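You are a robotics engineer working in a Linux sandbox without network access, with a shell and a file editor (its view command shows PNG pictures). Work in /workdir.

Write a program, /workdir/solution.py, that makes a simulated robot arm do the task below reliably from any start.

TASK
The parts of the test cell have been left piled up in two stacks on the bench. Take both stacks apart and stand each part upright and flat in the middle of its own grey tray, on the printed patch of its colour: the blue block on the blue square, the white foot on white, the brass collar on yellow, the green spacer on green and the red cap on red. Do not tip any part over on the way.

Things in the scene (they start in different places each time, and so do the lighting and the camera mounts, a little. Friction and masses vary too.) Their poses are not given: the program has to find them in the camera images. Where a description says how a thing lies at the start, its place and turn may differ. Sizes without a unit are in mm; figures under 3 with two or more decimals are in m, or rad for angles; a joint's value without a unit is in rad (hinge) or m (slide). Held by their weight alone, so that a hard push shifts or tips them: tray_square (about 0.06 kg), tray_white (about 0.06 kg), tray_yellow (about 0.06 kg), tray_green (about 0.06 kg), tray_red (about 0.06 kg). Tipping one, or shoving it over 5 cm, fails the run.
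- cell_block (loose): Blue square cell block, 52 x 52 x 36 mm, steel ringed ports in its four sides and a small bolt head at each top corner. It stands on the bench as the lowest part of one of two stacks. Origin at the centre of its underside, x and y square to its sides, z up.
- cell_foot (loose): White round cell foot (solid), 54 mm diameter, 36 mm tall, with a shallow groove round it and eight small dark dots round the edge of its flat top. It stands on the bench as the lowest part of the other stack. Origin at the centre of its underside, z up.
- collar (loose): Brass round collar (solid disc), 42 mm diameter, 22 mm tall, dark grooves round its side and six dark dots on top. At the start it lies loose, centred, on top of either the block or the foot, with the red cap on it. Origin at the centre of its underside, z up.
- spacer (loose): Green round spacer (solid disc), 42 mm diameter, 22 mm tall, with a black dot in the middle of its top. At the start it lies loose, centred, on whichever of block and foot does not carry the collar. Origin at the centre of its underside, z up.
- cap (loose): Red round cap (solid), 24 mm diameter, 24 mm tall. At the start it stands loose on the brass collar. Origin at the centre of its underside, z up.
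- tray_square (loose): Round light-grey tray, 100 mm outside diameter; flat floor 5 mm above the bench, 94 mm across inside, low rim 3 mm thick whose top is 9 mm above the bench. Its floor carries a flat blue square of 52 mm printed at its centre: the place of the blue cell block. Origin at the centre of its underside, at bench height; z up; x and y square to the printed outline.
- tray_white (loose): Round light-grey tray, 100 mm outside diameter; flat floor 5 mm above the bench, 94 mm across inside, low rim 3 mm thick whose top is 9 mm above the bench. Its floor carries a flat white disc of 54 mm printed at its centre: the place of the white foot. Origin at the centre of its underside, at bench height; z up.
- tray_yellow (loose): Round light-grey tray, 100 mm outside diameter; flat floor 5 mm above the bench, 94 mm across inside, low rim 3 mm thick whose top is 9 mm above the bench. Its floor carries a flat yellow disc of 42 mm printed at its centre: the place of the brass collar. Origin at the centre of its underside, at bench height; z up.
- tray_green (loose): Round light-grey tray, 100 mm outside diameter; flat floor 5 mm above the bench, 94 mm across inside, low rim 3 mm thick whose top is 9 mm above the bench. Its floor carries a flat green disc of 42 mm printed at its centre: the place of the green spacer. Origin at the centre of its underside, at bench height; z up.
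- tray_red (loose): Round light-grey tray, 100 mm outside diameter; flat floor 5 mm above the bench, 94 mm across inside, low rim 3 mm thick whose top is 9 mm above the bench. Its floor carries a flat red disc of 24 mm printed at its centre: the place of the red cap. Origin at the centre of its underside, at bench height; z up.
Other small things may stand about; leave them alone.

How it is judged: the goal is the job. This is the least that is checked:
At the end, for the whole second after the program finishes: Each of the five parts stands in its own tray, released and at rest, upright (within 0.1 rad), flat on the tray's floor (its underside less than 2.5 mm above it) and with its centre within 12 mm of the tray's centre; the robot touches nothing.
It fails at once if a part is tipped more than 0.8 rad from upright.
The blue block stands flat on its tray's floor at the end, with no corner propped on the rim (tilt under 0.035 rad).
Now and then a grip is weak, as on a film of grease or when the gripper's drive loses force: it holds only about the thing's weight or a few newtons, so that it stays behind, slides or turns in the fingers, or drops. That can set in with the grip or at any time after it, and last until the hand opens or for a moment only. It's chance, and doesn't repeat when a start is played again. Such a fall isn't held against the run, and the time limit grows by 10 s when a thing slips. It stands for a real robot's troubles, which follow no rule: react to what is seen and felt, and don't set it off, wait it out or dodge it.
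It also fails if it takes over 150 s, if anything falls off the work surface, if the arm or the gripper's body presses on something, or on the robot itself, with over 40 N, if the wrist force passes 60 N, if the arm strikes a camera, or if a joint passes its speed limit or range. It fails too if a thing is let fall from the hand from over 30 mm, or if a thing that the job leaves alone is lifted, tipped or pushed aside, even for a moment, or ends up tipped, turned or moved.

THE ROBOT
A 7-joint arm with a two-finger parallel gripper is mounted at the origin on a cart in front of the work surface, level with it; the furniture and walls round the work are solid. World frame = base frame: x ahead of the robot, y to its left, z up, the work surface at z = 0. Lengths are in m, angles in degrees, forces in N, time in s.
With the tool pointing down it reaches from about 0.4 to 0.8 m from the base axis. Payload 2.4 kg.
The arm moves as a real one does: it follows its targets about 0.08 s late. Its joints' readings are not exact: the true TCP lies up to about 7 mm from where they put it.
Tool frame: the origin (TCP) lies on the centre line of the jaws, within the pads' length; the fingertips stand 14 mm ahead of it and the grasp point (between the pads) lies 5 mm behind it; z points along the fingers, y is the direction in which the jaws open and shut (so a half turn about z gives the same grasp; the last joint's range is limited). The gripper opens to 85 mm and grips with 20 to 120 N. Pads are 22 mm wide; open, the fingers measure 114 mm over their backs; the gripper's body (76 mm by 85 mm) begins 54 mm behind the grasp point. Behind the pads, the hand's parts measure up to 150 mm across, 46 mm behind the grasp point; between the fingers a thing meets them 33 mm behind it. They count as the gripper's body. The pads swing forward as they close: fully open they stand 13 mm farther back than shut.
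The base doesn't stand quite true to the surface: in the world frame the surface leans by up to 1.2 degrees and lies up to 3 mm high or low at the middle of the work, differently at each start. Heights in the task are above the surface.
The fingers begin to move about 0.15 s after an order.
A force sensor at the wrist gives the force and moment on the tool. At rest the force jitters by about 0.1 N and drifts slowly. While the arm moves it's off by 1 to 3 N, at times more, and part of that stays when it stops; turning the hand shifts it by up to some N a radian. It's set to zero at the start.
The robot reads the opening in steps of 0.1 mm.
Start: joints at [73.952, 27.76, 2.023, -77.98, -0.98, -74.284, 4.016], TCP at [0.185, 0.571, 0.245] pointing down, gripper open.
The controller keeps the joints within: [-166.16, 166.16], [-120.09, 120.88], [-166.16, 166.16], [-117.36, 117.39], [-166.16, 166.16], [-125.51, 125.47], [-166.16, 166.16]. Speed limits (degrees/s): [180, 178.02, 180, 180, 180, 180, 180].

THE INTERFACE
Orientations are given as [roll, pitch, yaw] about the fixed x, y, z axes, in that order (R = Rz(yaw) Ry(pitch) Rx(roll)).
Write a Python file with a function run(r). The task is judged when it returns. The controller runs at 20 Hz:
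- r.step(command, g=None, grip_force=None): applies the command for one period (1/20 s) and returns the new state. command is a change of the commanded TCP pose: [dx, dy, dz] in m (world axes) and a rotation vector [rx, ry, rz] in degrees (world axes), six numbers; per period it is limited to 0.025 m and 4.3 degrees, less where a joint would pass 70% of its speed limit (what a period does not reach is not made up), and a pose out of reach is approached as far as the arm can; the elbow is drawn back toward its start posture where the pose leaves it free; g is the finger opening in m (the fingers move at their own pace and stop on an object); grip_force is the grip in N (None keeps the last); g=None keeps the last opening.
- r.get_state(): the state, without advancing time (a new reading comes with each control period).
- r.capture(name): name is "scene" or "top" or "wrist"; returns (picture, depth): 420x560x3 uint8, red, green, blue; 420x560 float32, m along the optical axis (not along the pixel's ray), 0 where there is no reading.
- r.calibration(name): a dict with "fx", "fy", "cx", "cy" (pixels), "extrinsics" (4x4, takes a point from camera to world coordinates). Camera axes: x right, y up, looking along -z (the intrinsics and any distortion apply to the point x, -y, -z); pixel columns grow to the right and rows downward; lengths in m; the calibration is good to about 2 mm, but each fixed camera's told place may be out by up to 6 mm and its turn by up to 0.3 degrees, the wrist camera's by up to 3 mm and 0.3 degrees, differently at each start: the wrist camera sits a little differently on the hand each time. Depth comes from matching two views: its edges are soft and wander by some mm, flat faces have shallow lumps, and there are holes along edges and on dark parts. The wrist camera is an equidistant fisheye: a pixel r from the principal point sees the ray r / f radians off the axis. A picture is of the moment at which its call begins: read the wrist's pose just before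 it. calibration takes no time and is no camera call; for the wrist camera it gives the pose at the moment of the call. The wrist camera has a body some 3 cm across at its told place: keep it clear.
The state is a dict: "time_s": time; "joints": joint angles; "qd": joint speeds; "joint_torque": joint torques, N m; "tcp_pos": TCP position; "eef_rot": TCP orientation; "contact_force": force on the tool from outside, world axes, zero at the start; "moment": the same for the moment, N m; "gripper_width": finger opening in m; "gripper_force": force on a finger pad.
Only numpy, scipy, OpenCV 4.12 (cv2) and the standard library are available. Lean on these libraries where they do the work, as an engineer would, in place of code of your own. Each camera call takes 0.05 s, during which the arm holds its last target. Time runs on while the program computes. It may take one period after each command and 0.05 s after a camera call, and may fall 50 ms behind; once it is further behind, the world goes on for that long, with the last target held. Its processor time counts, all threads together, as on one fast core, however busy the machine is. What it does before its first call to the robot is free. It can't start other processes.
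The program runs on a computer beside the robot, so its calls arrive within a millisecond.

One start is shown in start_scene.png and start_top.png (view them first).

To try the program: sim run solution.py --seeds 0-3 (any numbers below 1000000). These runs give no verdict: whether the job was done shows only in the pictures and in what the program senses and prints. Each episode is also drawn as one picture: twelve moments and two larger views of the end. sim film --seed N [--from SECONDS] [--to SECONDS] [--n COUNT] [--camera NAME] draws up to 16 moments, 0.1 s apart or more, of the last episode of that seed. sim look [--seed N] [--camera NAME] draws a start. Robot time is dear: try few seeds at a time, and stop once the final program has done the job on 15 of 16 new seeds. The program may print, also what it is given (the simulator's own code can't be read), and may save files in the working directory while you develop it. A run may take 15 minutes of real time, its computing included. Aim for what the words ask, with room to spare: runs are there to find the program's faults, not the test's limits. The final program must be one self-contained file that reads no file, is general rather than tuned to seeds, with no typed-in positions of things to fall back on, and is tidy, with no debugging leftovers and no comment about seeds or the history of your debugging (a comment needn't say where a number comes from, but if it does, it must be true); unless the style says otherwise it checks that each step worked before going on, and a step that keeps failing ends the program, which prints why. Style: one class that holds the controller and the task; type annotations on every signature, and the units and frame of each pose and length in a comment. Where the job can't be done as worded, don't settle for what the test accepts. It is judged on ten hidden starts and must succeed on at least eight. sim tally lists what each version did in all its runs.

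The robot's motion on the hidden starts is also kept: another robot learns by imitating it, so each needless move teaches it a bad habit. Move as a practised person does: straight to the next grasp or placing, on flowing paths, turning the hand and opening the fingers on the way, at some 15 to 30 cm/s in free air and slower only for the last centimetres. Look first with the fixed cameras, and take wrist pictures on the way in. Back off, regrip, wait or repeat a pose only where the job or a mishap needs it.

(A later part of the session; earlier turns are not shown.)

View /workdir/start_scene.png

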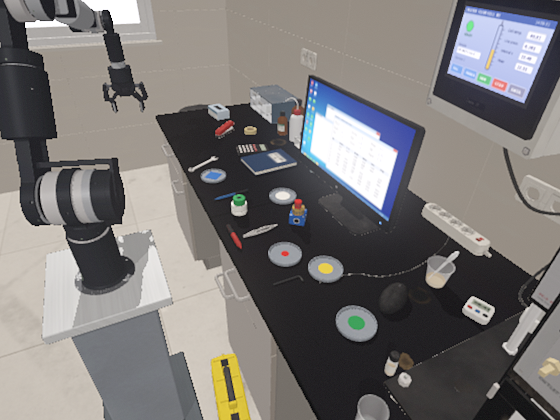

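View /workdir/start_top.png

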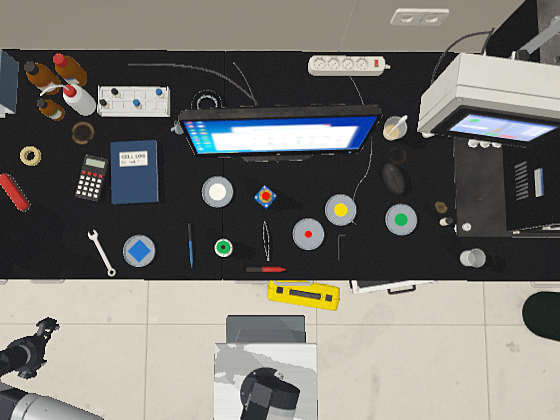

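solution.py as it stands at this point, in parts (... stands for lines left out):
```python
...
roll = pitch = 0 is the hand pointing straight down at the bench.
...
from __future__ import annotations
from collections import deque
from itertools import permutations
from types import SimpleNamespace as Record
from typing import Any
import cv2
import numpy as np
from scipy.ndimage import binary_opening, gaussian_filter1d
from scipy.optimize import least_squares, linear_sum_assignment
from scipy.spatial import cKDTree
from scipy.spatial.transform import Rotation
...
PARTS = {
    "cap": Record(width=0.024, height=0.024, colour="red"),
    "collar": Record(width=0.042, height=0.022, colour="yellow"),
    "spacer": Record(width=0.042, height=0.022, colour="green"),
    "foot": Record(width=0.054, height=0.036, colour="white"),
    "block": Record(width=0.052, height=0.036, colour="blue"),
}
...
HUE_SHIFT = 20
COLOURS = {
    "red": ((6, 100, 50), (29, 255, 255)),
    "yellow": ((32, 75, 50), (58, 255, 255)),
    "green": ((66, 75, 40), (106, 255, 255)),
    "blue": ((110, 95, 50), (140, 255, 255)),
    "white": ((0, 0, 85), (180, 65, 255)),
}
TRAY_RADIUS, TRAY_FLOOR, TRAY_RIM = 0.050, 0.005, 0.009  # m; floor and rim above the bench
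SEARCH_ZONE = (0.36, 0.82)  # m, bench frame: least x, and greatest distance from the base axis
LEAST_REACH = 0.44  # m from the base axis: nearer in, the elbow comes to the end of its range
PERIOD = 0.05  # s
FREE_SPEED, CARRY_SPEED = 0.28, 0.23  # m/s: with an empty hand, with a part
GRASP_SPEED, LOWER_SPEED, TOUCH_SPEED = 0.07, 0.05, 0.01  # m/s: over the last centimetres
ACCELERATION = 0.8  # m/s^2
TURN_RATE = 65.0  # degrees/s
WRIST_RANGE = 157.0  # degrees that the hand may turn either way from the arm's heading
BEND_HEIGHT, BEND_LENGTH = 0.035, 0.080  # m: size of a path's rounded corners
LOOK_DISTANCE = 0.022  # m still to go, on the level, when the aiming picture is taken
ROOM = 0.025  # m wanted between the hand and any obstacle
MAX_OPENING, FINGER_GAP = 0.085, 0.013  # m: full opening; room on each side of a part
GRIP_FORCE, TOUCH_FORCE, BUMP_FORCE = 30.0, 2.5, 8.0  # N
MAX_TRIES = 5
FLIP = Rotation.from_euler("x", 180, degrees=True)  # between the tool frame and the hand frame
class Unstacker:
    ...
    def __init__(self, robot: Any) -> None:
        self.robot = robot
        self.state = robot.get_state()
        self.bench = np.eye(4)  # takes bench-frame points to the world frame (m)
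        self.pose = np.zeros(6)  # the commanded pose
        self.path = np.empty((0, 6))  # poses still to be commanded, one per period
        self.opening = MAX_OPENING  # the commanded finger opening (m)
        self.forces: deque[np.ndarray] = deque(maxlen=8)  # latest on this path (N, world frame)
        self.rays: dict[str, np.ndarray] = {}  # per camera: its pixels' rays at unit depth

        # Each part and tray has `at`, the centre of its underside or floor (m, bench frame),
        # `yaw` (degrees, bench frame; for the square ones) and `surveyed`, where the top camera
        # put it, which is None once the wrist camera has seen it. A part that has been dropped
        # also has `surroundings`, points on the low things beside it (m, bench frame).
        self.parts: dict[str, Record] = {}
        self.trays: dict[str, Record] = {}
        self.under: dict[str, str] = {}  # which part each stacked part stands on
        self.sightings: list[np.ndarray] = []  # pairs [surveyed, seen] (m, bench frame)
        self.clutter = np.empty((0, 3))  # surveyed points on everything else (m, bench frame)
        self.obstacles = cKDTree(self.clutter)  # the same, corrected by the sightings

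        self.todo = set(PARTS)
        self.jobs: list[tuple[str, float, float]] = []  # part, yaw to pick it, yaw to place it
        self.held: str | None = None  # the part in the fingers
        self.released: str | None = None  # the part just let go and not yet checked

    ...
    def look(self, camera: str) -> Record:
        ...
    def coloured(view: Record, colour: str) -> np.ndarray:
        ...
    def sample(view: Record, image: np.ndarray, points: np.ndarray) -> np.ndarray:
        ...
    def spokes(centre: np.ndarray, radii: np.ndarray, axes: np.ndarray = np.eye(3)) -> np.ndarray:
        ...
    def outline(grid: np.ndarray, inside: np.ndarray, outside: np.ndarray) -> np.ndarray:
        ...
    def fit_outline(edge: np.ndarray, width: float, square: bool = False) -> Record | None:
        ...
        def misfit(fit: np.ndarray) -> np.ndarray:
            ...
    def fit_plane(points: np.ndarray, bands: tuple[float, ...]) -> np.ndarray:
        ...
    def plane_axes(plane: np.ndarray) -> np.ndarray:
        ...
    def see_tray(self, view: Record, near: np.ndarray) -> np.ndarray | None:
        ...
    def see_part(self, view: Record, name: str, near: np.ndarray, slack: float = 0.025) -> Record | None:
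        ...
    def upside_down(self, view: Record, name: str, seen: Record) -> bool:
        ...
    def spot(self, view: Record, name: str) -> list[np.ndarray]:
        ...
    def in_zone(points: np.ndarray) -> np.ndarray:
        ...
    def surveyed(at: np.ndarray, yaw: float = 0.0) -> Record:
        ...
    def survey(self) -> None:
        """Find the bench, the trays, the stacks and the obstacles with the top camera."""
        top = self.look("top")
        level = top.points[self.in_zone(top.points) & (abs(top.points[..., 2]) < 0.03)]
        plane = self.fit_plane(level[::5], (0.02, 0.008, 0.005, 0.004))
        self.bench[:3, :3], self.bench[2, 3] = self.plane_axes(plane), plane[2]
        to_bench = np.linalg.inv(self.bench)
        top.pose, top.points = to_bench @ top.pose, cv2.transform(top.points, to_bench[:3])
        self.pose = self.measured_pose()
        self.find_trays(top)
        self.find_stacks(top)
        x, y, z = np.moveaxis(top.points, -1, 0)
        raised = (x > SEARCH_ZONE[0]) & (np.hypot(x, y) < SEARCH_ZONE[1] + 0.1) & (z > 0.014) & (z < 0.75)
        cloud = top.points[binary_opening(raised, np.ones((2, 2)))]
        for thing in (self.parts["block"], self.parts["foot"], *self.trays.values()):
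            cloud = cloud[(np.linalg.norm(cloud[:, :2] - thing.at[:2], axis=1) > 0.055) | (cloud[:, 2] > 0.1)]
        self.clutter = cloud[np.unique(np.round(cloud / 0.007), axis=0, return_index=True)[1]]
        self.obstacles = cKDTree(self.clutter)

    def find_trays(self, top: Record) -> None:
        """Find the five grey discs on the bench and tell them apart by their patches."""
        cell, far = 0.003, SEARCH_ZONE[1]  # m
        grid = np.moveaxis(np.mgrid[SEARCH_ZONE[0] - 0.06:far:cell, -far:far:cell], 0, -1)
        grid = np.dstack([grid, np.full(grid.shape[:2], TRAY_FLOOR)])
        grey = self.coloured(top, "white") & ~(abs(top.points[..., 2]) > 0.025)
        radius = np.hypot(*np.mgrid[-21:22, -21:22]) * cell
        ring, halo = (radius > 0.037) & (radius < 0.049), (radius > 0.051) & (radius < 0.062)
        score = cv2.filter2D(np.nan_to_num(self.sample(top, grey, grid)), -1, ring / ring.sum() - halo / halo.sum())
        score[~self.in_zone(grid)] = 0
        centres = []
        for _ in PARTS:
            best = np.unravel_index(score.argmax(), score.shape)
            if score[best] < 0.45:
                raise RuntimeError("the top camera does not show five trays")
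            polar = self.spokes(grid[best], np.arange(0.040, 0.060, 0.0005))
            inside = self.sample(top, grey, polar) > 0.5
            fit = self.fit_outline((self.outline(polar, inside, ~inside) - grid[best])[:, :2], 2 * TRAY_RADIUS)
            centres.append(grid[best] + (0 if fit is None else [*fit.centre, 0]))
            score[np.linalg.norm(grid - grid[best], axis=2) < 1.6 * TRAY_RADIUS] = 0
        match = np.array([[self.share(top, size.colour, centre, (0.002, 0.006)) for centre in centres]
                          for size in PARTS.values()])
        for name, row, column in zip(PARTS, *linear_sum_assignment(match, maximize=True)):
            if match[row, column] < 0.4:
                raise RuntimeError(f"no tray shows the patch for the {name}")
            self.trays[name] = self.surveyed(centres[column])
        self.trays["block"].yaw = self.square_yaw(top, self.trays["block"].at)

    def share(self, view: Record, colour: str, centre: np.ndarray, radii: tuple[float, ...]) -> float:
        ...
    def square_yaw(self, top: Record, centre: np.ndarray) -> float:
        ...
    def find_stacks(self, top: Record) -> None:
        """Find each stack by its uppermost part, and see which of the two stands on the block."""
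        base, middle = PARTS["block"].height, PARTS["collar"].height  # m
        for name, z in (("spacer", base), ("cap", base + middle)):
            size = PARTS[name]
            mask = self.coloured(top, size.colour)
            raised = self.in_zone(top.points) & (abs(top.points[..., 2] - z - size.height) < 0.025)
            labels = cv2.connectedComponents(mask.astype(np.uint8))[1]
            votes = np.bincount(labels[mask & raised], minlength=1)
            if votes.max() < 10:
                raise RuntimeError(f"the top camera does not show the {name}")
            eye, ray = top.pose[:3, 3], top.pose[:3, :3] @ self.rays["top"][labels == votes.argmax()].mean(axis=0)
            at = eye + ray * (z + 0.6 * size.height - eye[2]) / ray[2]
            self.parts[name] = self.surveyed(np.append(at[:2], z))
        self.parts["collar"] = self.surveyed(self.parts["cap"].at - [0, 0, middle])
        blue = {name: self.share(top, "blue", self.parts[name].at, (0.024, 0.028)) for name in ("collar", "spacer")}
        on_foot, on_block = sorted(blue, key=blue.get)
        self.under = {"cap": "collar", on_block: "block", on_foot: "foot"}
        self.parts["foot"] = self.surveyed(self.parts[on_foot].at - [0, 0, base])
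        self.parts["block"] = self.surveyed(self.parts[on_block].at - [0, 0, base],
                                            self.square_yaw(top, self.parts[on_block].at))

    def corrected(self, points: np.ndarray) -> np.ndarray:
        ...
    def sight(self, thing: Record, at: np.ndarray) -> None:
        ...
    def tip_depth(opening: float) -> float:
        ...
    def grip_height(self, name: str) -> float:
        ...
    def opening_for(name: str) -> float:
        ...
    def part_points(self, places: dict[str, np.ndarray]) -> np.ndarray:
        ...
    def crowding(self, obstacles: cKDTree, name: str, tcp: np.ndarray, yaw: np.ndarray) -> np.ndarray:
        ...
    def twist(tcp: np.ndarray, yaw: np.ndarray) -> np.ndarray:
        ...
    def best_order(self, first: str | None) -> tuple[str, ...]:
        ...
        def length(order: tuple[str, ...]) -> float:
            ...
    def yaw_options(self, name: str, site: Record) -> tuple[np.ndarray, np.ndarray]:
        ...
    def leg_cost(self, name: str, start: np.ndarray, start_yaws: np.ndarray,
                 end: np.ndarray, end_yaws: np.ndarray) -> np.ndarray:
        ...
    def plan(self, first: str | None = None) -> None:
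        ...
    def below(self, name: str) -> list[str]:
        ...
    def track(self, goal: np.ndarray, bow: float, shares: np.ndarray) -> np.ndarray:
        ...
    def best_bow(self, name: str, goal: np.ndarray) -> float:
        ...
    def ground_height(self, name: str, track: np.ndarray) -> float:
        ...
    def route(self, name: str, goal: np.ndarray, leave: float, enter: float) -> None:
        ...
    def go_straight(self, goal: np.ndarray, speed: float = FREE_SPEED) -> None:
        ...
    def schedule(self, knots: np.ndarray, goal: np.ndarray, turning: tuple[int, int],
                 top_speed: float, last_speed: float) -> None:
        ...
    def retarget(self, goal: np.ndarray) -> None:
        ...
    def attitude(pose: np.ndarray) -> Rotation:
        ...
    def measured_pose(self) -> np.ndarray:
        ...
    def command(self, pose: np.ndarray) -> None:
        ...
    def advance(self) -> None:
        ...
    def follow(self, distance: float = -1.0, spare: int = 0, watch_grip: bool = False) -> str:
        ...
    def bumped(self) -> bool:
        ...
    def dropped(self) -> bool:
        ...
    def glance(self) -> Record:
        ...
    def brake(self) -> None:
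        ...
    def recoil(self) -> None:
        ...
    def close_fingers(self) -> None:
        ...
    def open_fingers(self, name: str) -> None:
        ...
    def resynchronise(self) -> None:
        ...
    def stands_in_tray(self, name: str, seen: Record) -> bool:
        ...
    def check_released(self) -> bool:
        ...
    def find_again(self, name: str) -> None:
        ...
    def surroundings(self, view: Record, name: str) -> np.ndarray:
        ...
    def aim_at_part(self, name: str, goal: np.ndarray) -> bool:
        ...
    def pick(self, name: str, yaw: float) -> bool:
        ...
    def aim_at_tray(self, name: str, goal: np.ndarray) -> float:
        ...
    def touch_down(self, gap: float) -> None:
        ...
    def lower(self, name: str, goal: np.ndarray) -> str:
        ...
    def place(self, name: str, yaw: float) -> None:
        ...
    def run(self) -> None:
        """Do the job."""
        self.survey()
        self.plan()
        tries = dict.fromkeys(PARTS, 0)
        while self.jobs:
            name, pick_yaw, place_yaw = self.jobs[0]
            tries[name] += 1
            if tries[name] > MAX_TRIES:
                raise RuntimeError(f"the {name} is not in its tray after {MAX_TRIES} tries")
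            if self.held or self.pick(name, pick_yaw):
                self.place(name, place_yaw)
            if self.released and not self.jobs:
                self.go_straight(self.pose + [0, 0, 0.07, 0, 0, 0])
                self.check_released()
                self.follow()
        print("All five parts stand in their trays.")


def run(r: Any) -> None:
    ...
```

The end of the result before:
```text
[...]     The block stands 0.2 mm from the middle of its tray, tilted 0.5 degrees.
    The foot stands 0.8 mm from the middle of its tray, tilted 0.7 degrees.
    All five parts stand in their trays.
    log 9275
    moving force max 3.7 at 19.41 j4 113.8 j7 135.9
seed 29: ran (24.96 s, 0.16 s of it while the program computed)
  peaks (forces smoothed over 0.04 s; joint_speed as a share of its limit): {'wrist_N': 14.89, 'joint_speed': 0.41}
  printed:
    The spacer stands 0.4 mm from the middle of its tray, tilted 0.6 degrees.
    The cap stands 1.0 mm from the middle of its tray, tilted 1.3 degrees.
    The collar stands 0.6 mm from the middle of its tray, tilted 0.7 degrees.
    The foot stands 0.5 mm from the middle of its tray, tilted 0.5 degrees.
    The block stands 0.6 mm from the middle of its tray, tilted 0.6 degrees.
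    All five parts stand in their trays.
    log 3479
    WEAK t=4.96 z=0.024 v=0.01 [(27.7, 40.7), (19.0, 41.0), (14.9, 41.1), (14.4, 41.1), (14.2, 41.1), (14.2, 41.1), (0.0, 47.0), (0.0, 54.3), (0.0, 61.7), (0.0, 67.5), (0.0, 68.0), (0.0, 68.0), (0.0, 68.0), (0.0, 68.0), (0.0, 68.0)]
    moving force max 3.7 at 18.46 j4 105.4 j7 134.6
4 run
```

```bash
cd /workdir; python3 - <<'E'
s=open('solution.py').read()
def rep(a,b):
    global s
    assert s.count(a)==1,a
    s=s.replace(a,b)
rep('''        top = self.look("top")
        level''','''        self.bench = np.eye(4)
        top = self.look("top")
        level''')
rep('''        self.survey()
        self.plan()
''','''        for tries_left in reversed(range(MAX_TRIES)):
            try:
                self.survey()
                break
            except RuntimeError:
                if not tries_left:
                    raise
        self.plan()
''')
open('solution.py','w').write(s)
d=s.replace("            if score[best] < 0.45:","            M['score'].append(score[best])\n            if score[best] < 0.45:").replace("            if match[row, column] < 0.4:","            M['match'].append(match[row,column])\n            if match[row, column] < 0.4:").replace("            if votes.max() < 10:","            M[name].append(votes.max())\n            if votes.max() < 10:").replace("        on_foot, on_block =","        M['bluehi'].append(max(blue.values()));M['bluelo'].append(-min(blue.values()))\n        on_foot, on_block =").replace("        match = np.array(","        M['sixth'].append(-score.max())\n        match = np.array(")
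import collections,glob,pickle,numpy as np
M=collections.defaultdict(list);G={'M':M};exec(d,G)
class F:
    def __init__(s,x): s.x=x
    def get_state(s): return s.x[1]
    def calibration(s,n): return s.x[2]
    def capture(s,n): return s.x[3]
X=[pickle.load(open(p,'rb'))[1][0] for p in glob.glob('dev/log_*')]+[(0,q['state'],q['top_cal'],q['top'][0]) for q in (pickle.load(open(p,'rb')) for p in glob.glob('dev/cap?.pkl'))]
for x in X: G['Unstacker'](F(x)).survey()
print(len(X),{k:round(float(min(v)),2) for k,v in M.items()})
E
grep -n -E "dbg|lambda|seed" solution.py; sim run solution.py --seeds 100-107
```

```text
19 {'score': 0.9, 'sixth': -0.3, 'match': 1.0, 'spacer': 113.0, 'cap': 42.0, 'bluehi': 0.45, 'bluelo': -0.0}
seed 100: ran (32.1 s, 0.2 s of it while the program computed)
  peaks (forces smoothed over 0.04 s; joint_speed as a share of its limit): {'wrist_N': 16.46, 'joint_speed': 0.23}
  printed:
    The cap stands 1.2 mm from the middle of its tray, tilted 0.7 degrees.
    The collar stands 0.7 mm from the middle of its tray, tilted 0.9 degrees.
    The spacer stands 0.5 mm from the middle of its tray, tilted 0.9 degrees.
    The foot stands 0.8 mm from the middle of its tray, tilted 0.5 degrees.
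    The block stands 0.5 mm from the middle of its tray, tilted 0.6 degrees.
    All five parts stand in their trays.
seed 101: ran (29.42 s, 0.17 s of it while the program computed)
  peaks (forces smoothed over 0.04 s; joint_speed as a share of its limit): {'wrist_N': 21.29, 'joint_speed': 0.27}
  printed:
    The spacer stands 1.4 mm from the middle of its tray, tilted 0.5 degrees.
    The cap stands 0.3 mm from the middle of its tray, tilted 0.6 degrees.
    The collar stands 1.4 mm from the middle of its tray, tilted 0.5 degrees.
    The block stands 1.3 mm from the middle of its tray, tilted 0.5 degrees.
    The foot stands 0.6 mm from the middle of its tray, tilted 0.6 degrees.
    All five parts stand in their trays.
seed 102: ran (27.32 s, 0.17 s of it while the program computed)
  peaks (forces smoothed over 0.04 s; joint_speed as a share of its limit): {'wrist_N': 13.76, 'joint_speed': 0.25}
  printed:
    The spacer stands 0.6 mm from the middle of its tray, tilted 0.5 degrees.
    The cap stands 0.7 mm from the middle of its tray, tilted 0.7 degrees.
    The block stands 0.5 mm from the middle of its tray, tilted 0.5 degrees.
    The collar stands 0.4 mm from the middle of its tray, tilted 0.6 degrees.
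    The foot stands 1.1 mm from the middle of its tray, tilted 0.4 degrees.
    All five parts stand in their trays.
seed 103: ran (29.95 s, 0.15 s of it while the program computed)
  peaks (forces smoothed over 0.04 s; joint_speed as a share of its limit): {'wrist_N': 16.12, 'joint_speed': 0.25}
  printed:
    The cap stands 1.2 mm from the middle of its tray, tilted 0.7 degrees.
    The spacer stands 0.2 mm from the middle of its tray, tilted 0.9 degrees.
    The collar stands 0.9 mm from the middle of its tray, tilted 0.7 degrees.
    The foot stands 0.3 mm from the middle of its tray, tilted 0.7 degrees.
    The block stands 0.8 mm from the middle of its tray, tilted 0.5 degrees.
    All five parts stand in their trays.
seed 104: ran (27.72 s, 0.12 s of it while the program computed)
  peaks (forces smoothed over 0.04 s; joint_speed as a share of its limit): {'wrist_N': 16.49, 'joint_speed': 0.29}
  printed:
    The cap stands 1.1 mm from the middle of its tray, tilted 1.7 degrees.
    The collar stands 1.5 mm from the middle of its tray, tilted 0.5 degrees.
    The foot stands 0.5 mm from the middle of its tray, tilted 0.4 degrees.
    The spacer stands 0.6 mm from the middle of its tray, tilted 0.5 degrees.
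    The block stands 0.6 mm from the middle of its tray, tilted 0.5 degrees.
    All five parts stand in their trays.
seed 105: ran (28.42 s, 0.12 s of it while the program computed)
  peaks (forces smoothed over 0.04 s; joint_speed as a share of its limit): {'wrist_N': 17.07, 'joint_speed': 0.4}
  printed:
    The spacer stands 0.6 mm from the middle of its tray, tilted 0.4 degrees.
    The cap stands 0.8 mm from the middle of its tray, tilted 0.7 degrees.
    The foot stands 1.4 mm from the middle of its tray, tilted 0.7 degrees.
    The collar stands 0.6 mm from the middle of its tray, tilted 0.7 degrees.
    The block stands 0.5 mm from the middle of its tray, tilted 0.8 degrees.
    All five parts stand in their trays.
seed 106: ran (29.31 s, 0.16 s of it while the program computed)
  peaks (forces smoothed over 0.04 s; joint_speed as a share of its limit): {'wrist_N': 18.52, 'joint_speed': 0.23}
  printed:
    The cap stands 1.0 mm from the middle of its tray, tilted 1.2 degrees.
    The collar stands 0.8 mm from the middle of its tray, tilted 0.7 degrees.
    The spacer stands 0.3 mm from the middle of its tray, tilted 0.6 degrees.
    The block stands 1.3 mm from the middle of its tray, tilted 0.7 degrees.
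    The foot stands 1.4 mm from the middle of its tray, tilted 0.7 degrees.
    All five parts stand in their trays.
seed 107: ran (28.21 s, 0.16 s of it while the program computed)
  peaks (forces smoothed over 0.04 s; joint_speed as a share of its limit): {'wrist_N': 16.75, 'joint_speed': 0.34}
  printed:
    The spacer stands 0.9 mm from the middle of its tray, tilted 0.5 degrees.
    The cap stands 1.4 mm from the middle of its tray, tilted 1.0 degrees.
    The collar stands 0.7 mm from the middle of its tray, tilted 0.6 degrees.
    The foot stands 0.8 mm from the middle of its tray, tilted 0.8 degrees.
    The block stands 0.2 mm from the middle of its tray, tilted 0.9 degrees.
    All five parts stand in their trays.
seed 100 drawn, picture: /workdir/pics/film_56_100.png
seed 101 drawn, picture: /workdir/pics/film_56_101.png
seed 102 drawn, picture: /workdir/pics/film_56_102.png
seed 103 drawn, picture: /workdir/pics/film_56_103.png
seed 104 drawn, picture: /workdir/pics/film_56_104.png
seed 105 drawn, picture: /workdir/pics/film_56_105.png
seed 106 drawn, picture: /workdir/pics/film_56_106.png
seed 107 drawn, picture: /workdir/pics/film_56_107.png
8 run
```

```bash
cd /workdir; sim run solution.py --seeds 108-115; sim tally | tail -8
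```

View /workdir/pics/film_56_101.png

```text
seed 108: ran (30.42 s, 0.27 s of it while the program computed)
  peaks (forces smoothed over 0.04 s; joint_speed as a share of its limit): {'wrist_N': 18.46, 'joint_speed': 0.38}
  printed:
    The cap stands 0.6 mm from the middle of its tray, tilted 0.7 degrees.
    The collar stands 0.9 mm from the middle of its tray, tilted 0.7 degrees.
    The spacer has slipped out of the fingers.
    The spacer stands 0.8 mm from the middle of its tray, tilted 0.2 degrees.
    The foot stands 0.6 mm from the middle of its tray, tilted 0.5 degrees.
    The block stands 1.1 mm from the middle of its tray, tilted 0.2 degrees.
    All five parts stand in their trays.
seed 109: ran (30.62 s, 0.17 s of it while the program computed)
  peaks (forces smoothed over 0.04 s; joint_speed as a share of its limit): {'wrist_N': 18.72, 'joint_speed': 0.36}
  printed:
    The cap stands 0.8 mm from the middle of its tray, tilted 1.0 degrees.
    The spacer stands 0.6 mm from the middle of its tray, tilted 0.9 degrees.
    The collar stands 0.9 mm from the middle of its tray, tilted 1.1 degrees.
    The block stands 0.5 mm from the middle of its tray, tilted 0.9 degrees.
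    The foot stands 1.0 mm from the middle of its tray, tilted 0.8 degrees.
    All five parts stand in their trays.
seed 110: ran (30.1 s, 0.2 s of it while the program computed)
  peaks (forces smoothed over 0.04 s; joint_speed as a share of its limit): {'wrist_N': 17.91, 'joint_speed': 0.26}
  printed:
    The cap stands 1.3 mm from the middle of its tray, tilted 1.1 degrees.
    The collar stands 0.8 mm from the middle of its tray, tilted 0.6 degrees.
    The spacer stands 0.6 mm from the middle of its tray, tilted 0.4 degrees.
    The foot stands 0.4 mm from the middle of its tray, tilted 0.4 degrees.
    The block stands 0.7 mm from the middle of its tray, tilted 0.8 degrees.
    All five parts stand in their trays.
seed 111: ran (28.32 s, 0.17 s of it while the program computed)
  peaks (forces smoothed over 0.04 s; joint_speed as a share of its limit): {'wrist_N': 14.63, 'joint_speed': 0.41}
  printed:
    The spacer stands 1.0 mm from the middle of its tray, tilted 0.7 degrees.
    The cap stands 1.3 mm from the middle of its tray, tilted 0.8 degrees.
    The collar stands 0.7 mm from the middle of its tray, tilted 0.6 degrees.
    The block stands 0.7 mm from the middle of its tray, tilted 0.3 degrees.
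    The foot stands 0.6 mm from the middle of its tray, tilted 0.4 degrees.
    All five parts stand in their trays.
seed 112: ran (30.28 s, 0.13 s of it while the program computed)
  peaks (forces smoothed over 0.04 s; joint_speed as a share of its limit): {'wrist_N': 18.61, 'joint_speed': 0.27}
  printed:
    The cap stands 0.8 mm from the middle of its tray, tilted 0.5 degrees.
    The collar stands 0.6 mm from the middle of its tray, tilted 0.7 degrees.
    The spacer stands 0.5 mm from the middle of its tray, tilted 0.6 degrees.
    The block stands 0.9 mm from the middle of its tray, tilted 0.8 degrees.
    The foot stands 0.1 mm from the middle of its tray, tilted 1.0 degrees.
    All five parts stand in their trays.
seed 113: ran (32.76 s, 0.21 s of it while the program computed)
  peaks (forces smoothed over 0.04 s; joint_speed as a share of its limit): {'wrist_N': 13.6, 'joint_speed': 0.25}
  printed:
    The cap stands 1.0 mm from the middle of its tray, tilted 0.6 degrees.
    The spacer stands 1.0 mm from the middle of its tray, tilted 0.4 degrees.
    The collar stands 0.5 mm from the middle of its tray, tilted 0.7 degrees.
    The block stands 0.6 mm from the middle of its tray, tilted 0.7 degrees.
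    The foot stands 0.4 mm from the middle of its tray, tilted 0.8 degrees.
    All five parts stand in their trays.
seed 114: ran (27.37 s, 0.12 s of it while the program computed)
  peaks (forces smoothed over 0.04 s; joint_speed as a share of its limit): {'wrist_N': 15.72, 'joint_speed': 0.3}
  printed:
    The cap stands 0.5 mm from the middle of its tray, tilted 0.3 degrees.
    The spacer stands 0.8 mm from the middle of its tray, tilted 0.6 degrees.
    The collar stands 0.5 mm from the middle of its tray, tilted 0.7 degrees.
    The foot stands 1.0 mm from the middle of its tray, tilted 0.8 degrees.
    The block stands 0.3 mm from the middle of its tray, tilted 0.7 degrees.
    All five parts stand in their trays.
seed 115: ran (27.32 s, 0.12 s of it while the program computed)
  peaks (forces smoothed over 0.04 s; joint_speed as a share of its limit): {'wrist_N': 14.79, 'joint_speed': 0.38}
  printed:
    The spacer stands 0.4 mm from the middle of its tray, tilted 1.0 degrees.
    The cap stands 1.4 mm from the middle of its tray, tilted 1.0 degrees.
    The collar stands 0.7 mm from the middle of its tray, tilted 0.8 degrees.
    The block stands 0.7 mm from the middle of its tray, tilted 1.1 degrees.
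    The foot stands 0.7 mm from the middle of its tray, tilted 0.9 degrees.
    All five parts stand in their trays.
seed 108 drawn, picture: /workdir/pics/film_64_108.png
seed 109 drawn, picture: /workdir/pics/film_64_109.png
seed 110 drawn, picture: /workdir/pics/film_64_110.png
seed 111 drawn, picture: /workdir/pics/film_64_111.png
seed 112 drawn, picture: /workdir/pics/film_64_112.png
seed 113 drawn, picture: /workdir/pics/film_64_113.png
seed 114 drawn, picture: /workdir/pics/film_64_114.png
seed 115 drawn, picture: /workdir/pics/film_64_115.png
8 run
version 5, dev/w.py: 6 runs, on seeds 6,11-15; peak wrist force 21 N, highest fall 0 mm, largest shift of a thing to be left alone 0 mm
version 6, dev/wi.py: 4 runs, on seeds 16-19; peak wrist force 31 N, highest fall 91 mm, largest shift of a thing to be left alone 0 mm
version 7, dev/wi.py: 4 runs, on seeds 16,20-22; peak wrist force 10 N, highest fall 70 mm, largest shift of a thing to be left alone 0 mm
version 8, dev/wi.py: 4 runs, on seeds 20-23; peak wrist force 61 N, highest fall 41 mm, largest shift of a thing to be left alone 0 mm
version 9, dev/wi.py: 4 runs, on seeds 21-24; peak wrist force 36 N, highest fall 48 mm, largest shift of a thing to be left alone 0 mm
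version 10, dev/w.py: 1 runs, on seeds 25; peak wrist force 16 N, highest fall 0 mm, largest shift of a thing to be left alone 0 mm
version 11, dev/w.py: 4 runs, on seeds 26-29; peak wrist force 19 N, highest fall 0 mm, largest shift of a thing to be left alone 0 mm
version 12, solution.py as it stands: 16 runs, on seeds 100-115; peak wrist force 21 N, highest fall 0 mm, largest shift of a thing to be left alone 0 mm
```

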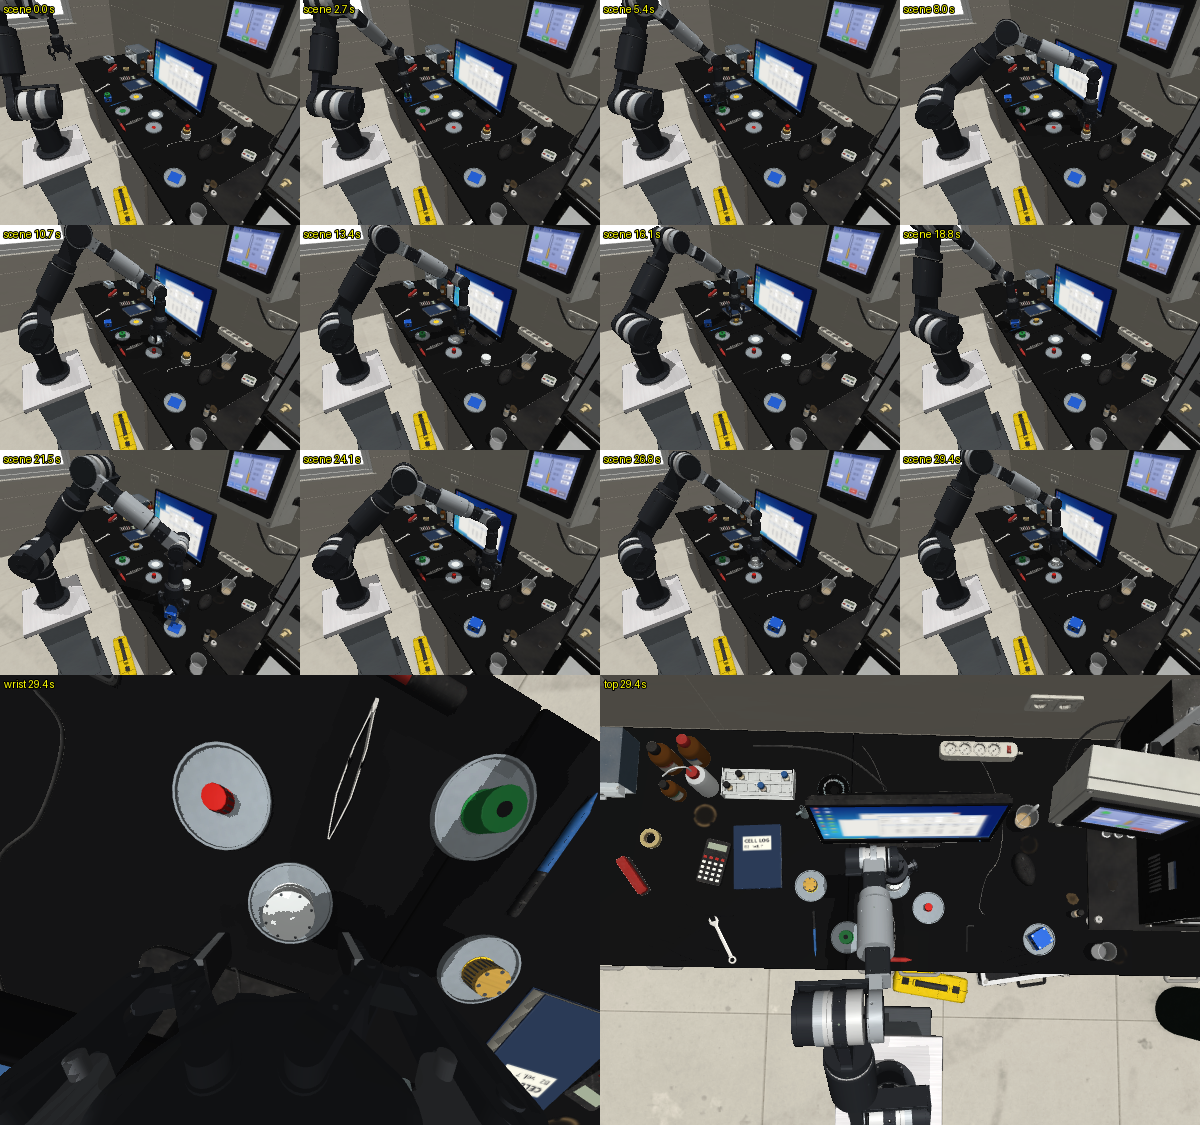

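```bash
cd /workdir; python3 - <<'E'
import cv2,glob,numpy as np
ims=[]
for s in range(100,116):
    im=cv2.imread(glob.glob(f'pics/film_*_{s}.png')[0]);a=cv2.resize(im[675:,:600],(300,225));b=cv2.resize(im[820:1000,680:1100],(525,225),interpolation=cv2.INTER_CUBIC)
    o=np.hstack([a,b]);cv2.putText(o,str(s),(5,220),0,.6,(0,255,255),2);ims.append(o)
cv2.imwrite('dev/a.png',np.vstack([np.hstack(ims[i:i+2]) for i in range(0,16,2)]))
import ast
t=ast.parse(open('solution.py').read())
print([f.name for f in ast.walk(t) if isinstance(f,ast.FunctionDef) and (f.returns is None or any(a.annotation is None and a.arg!='self' for a in f.args.args))],sum(isinstance(c,ast.ClassDef) for c in ast.walk(t)))
E
wc -l solution.py
```

View /workdir/dev/a.png

```text
[] 1
937 solution.py
```

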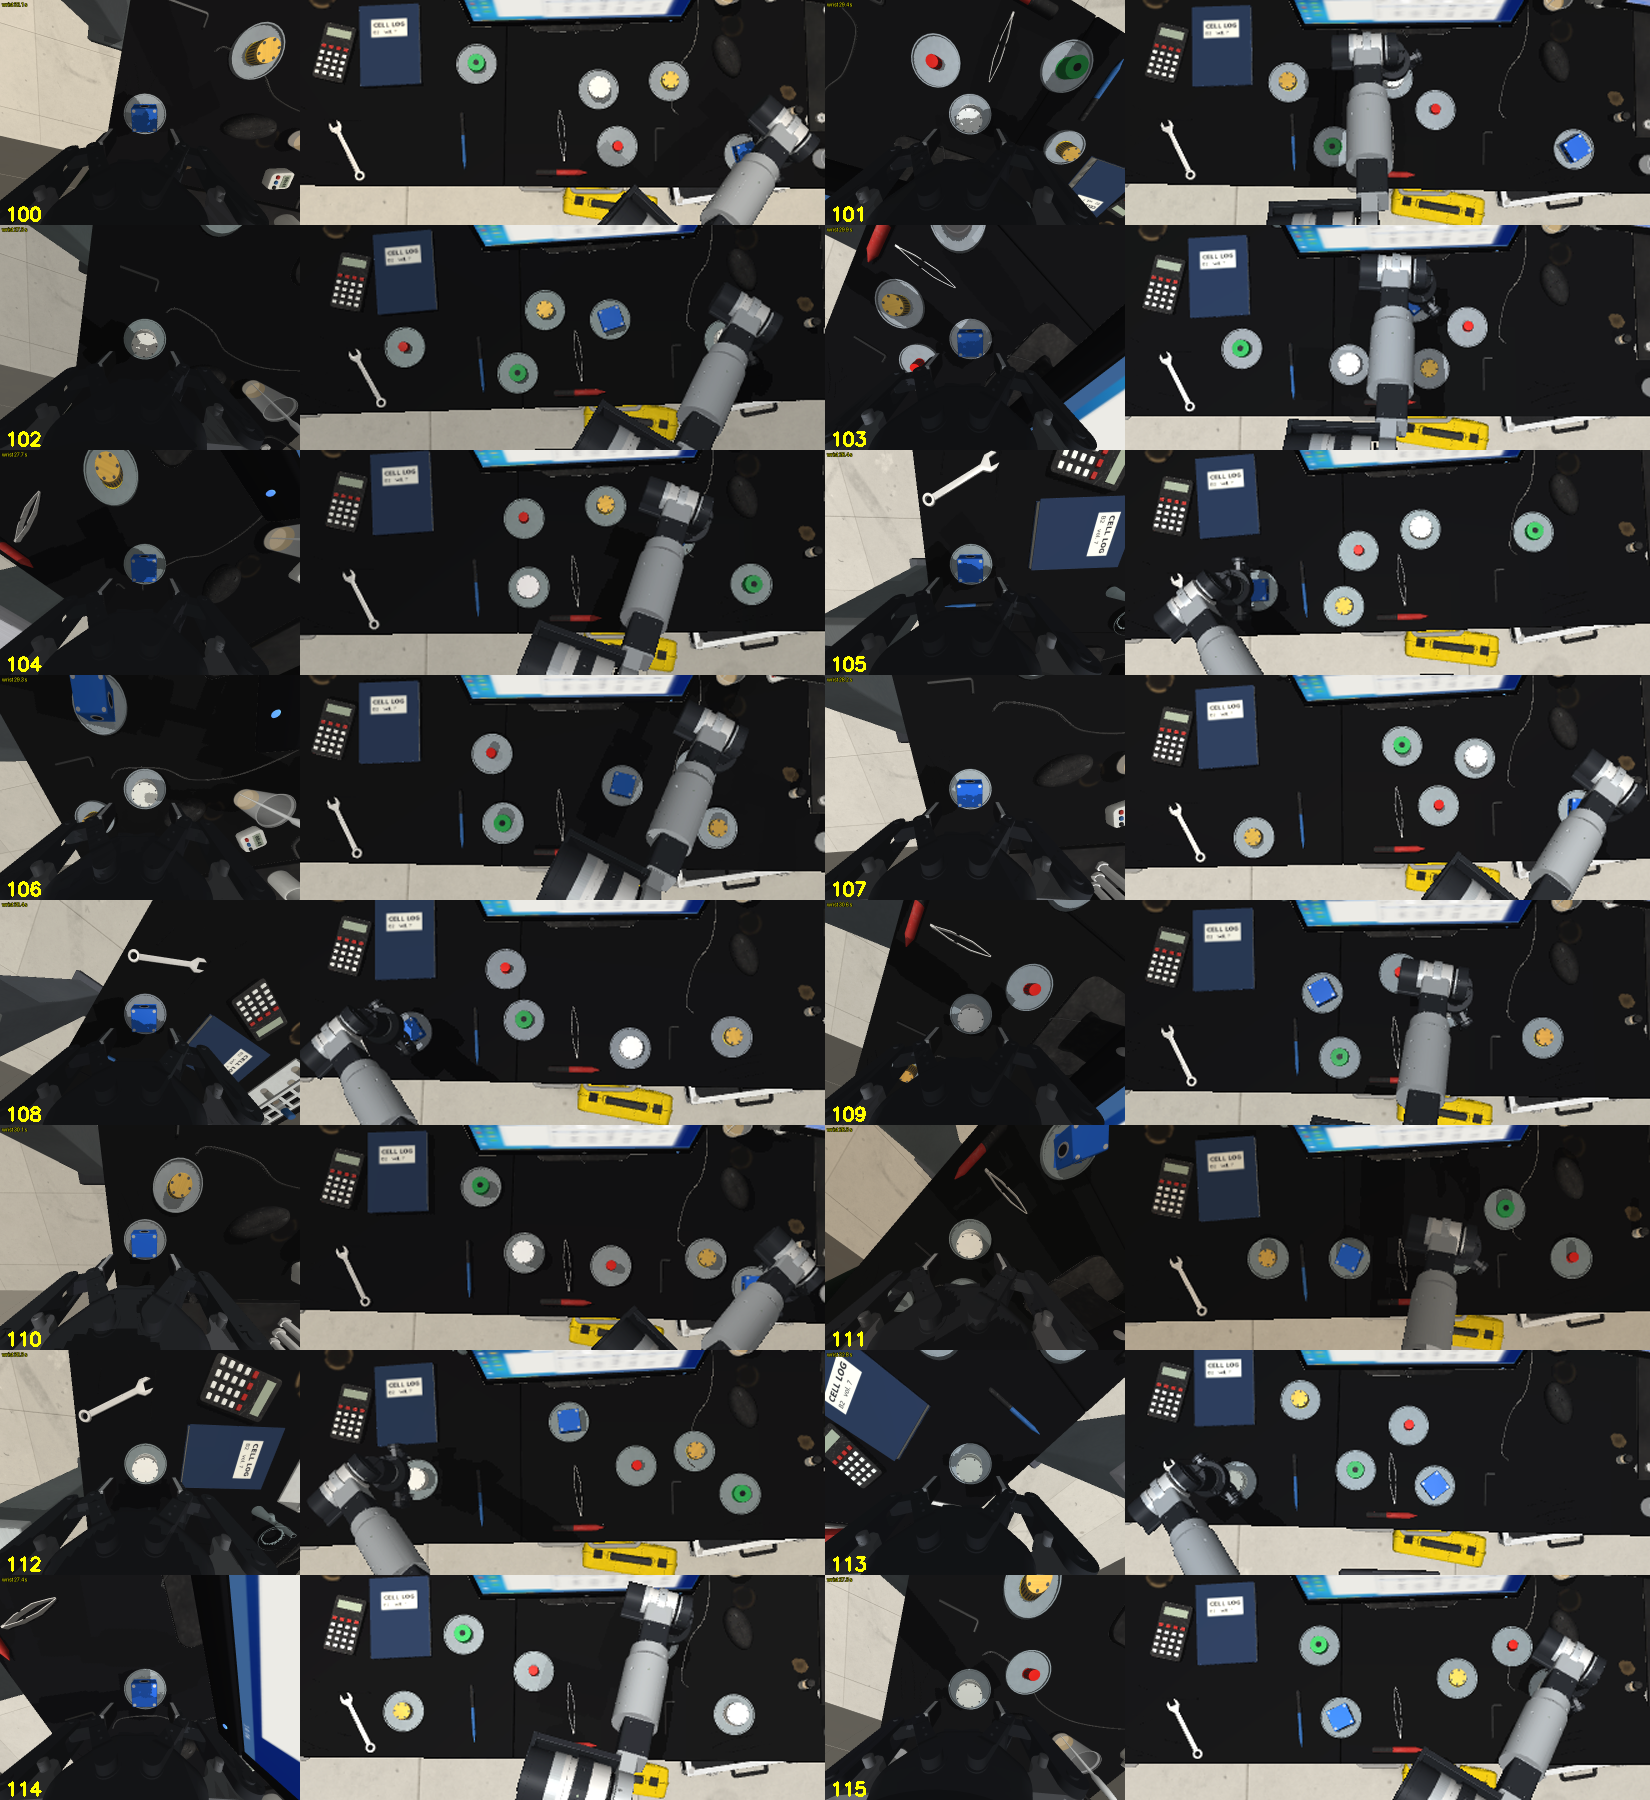

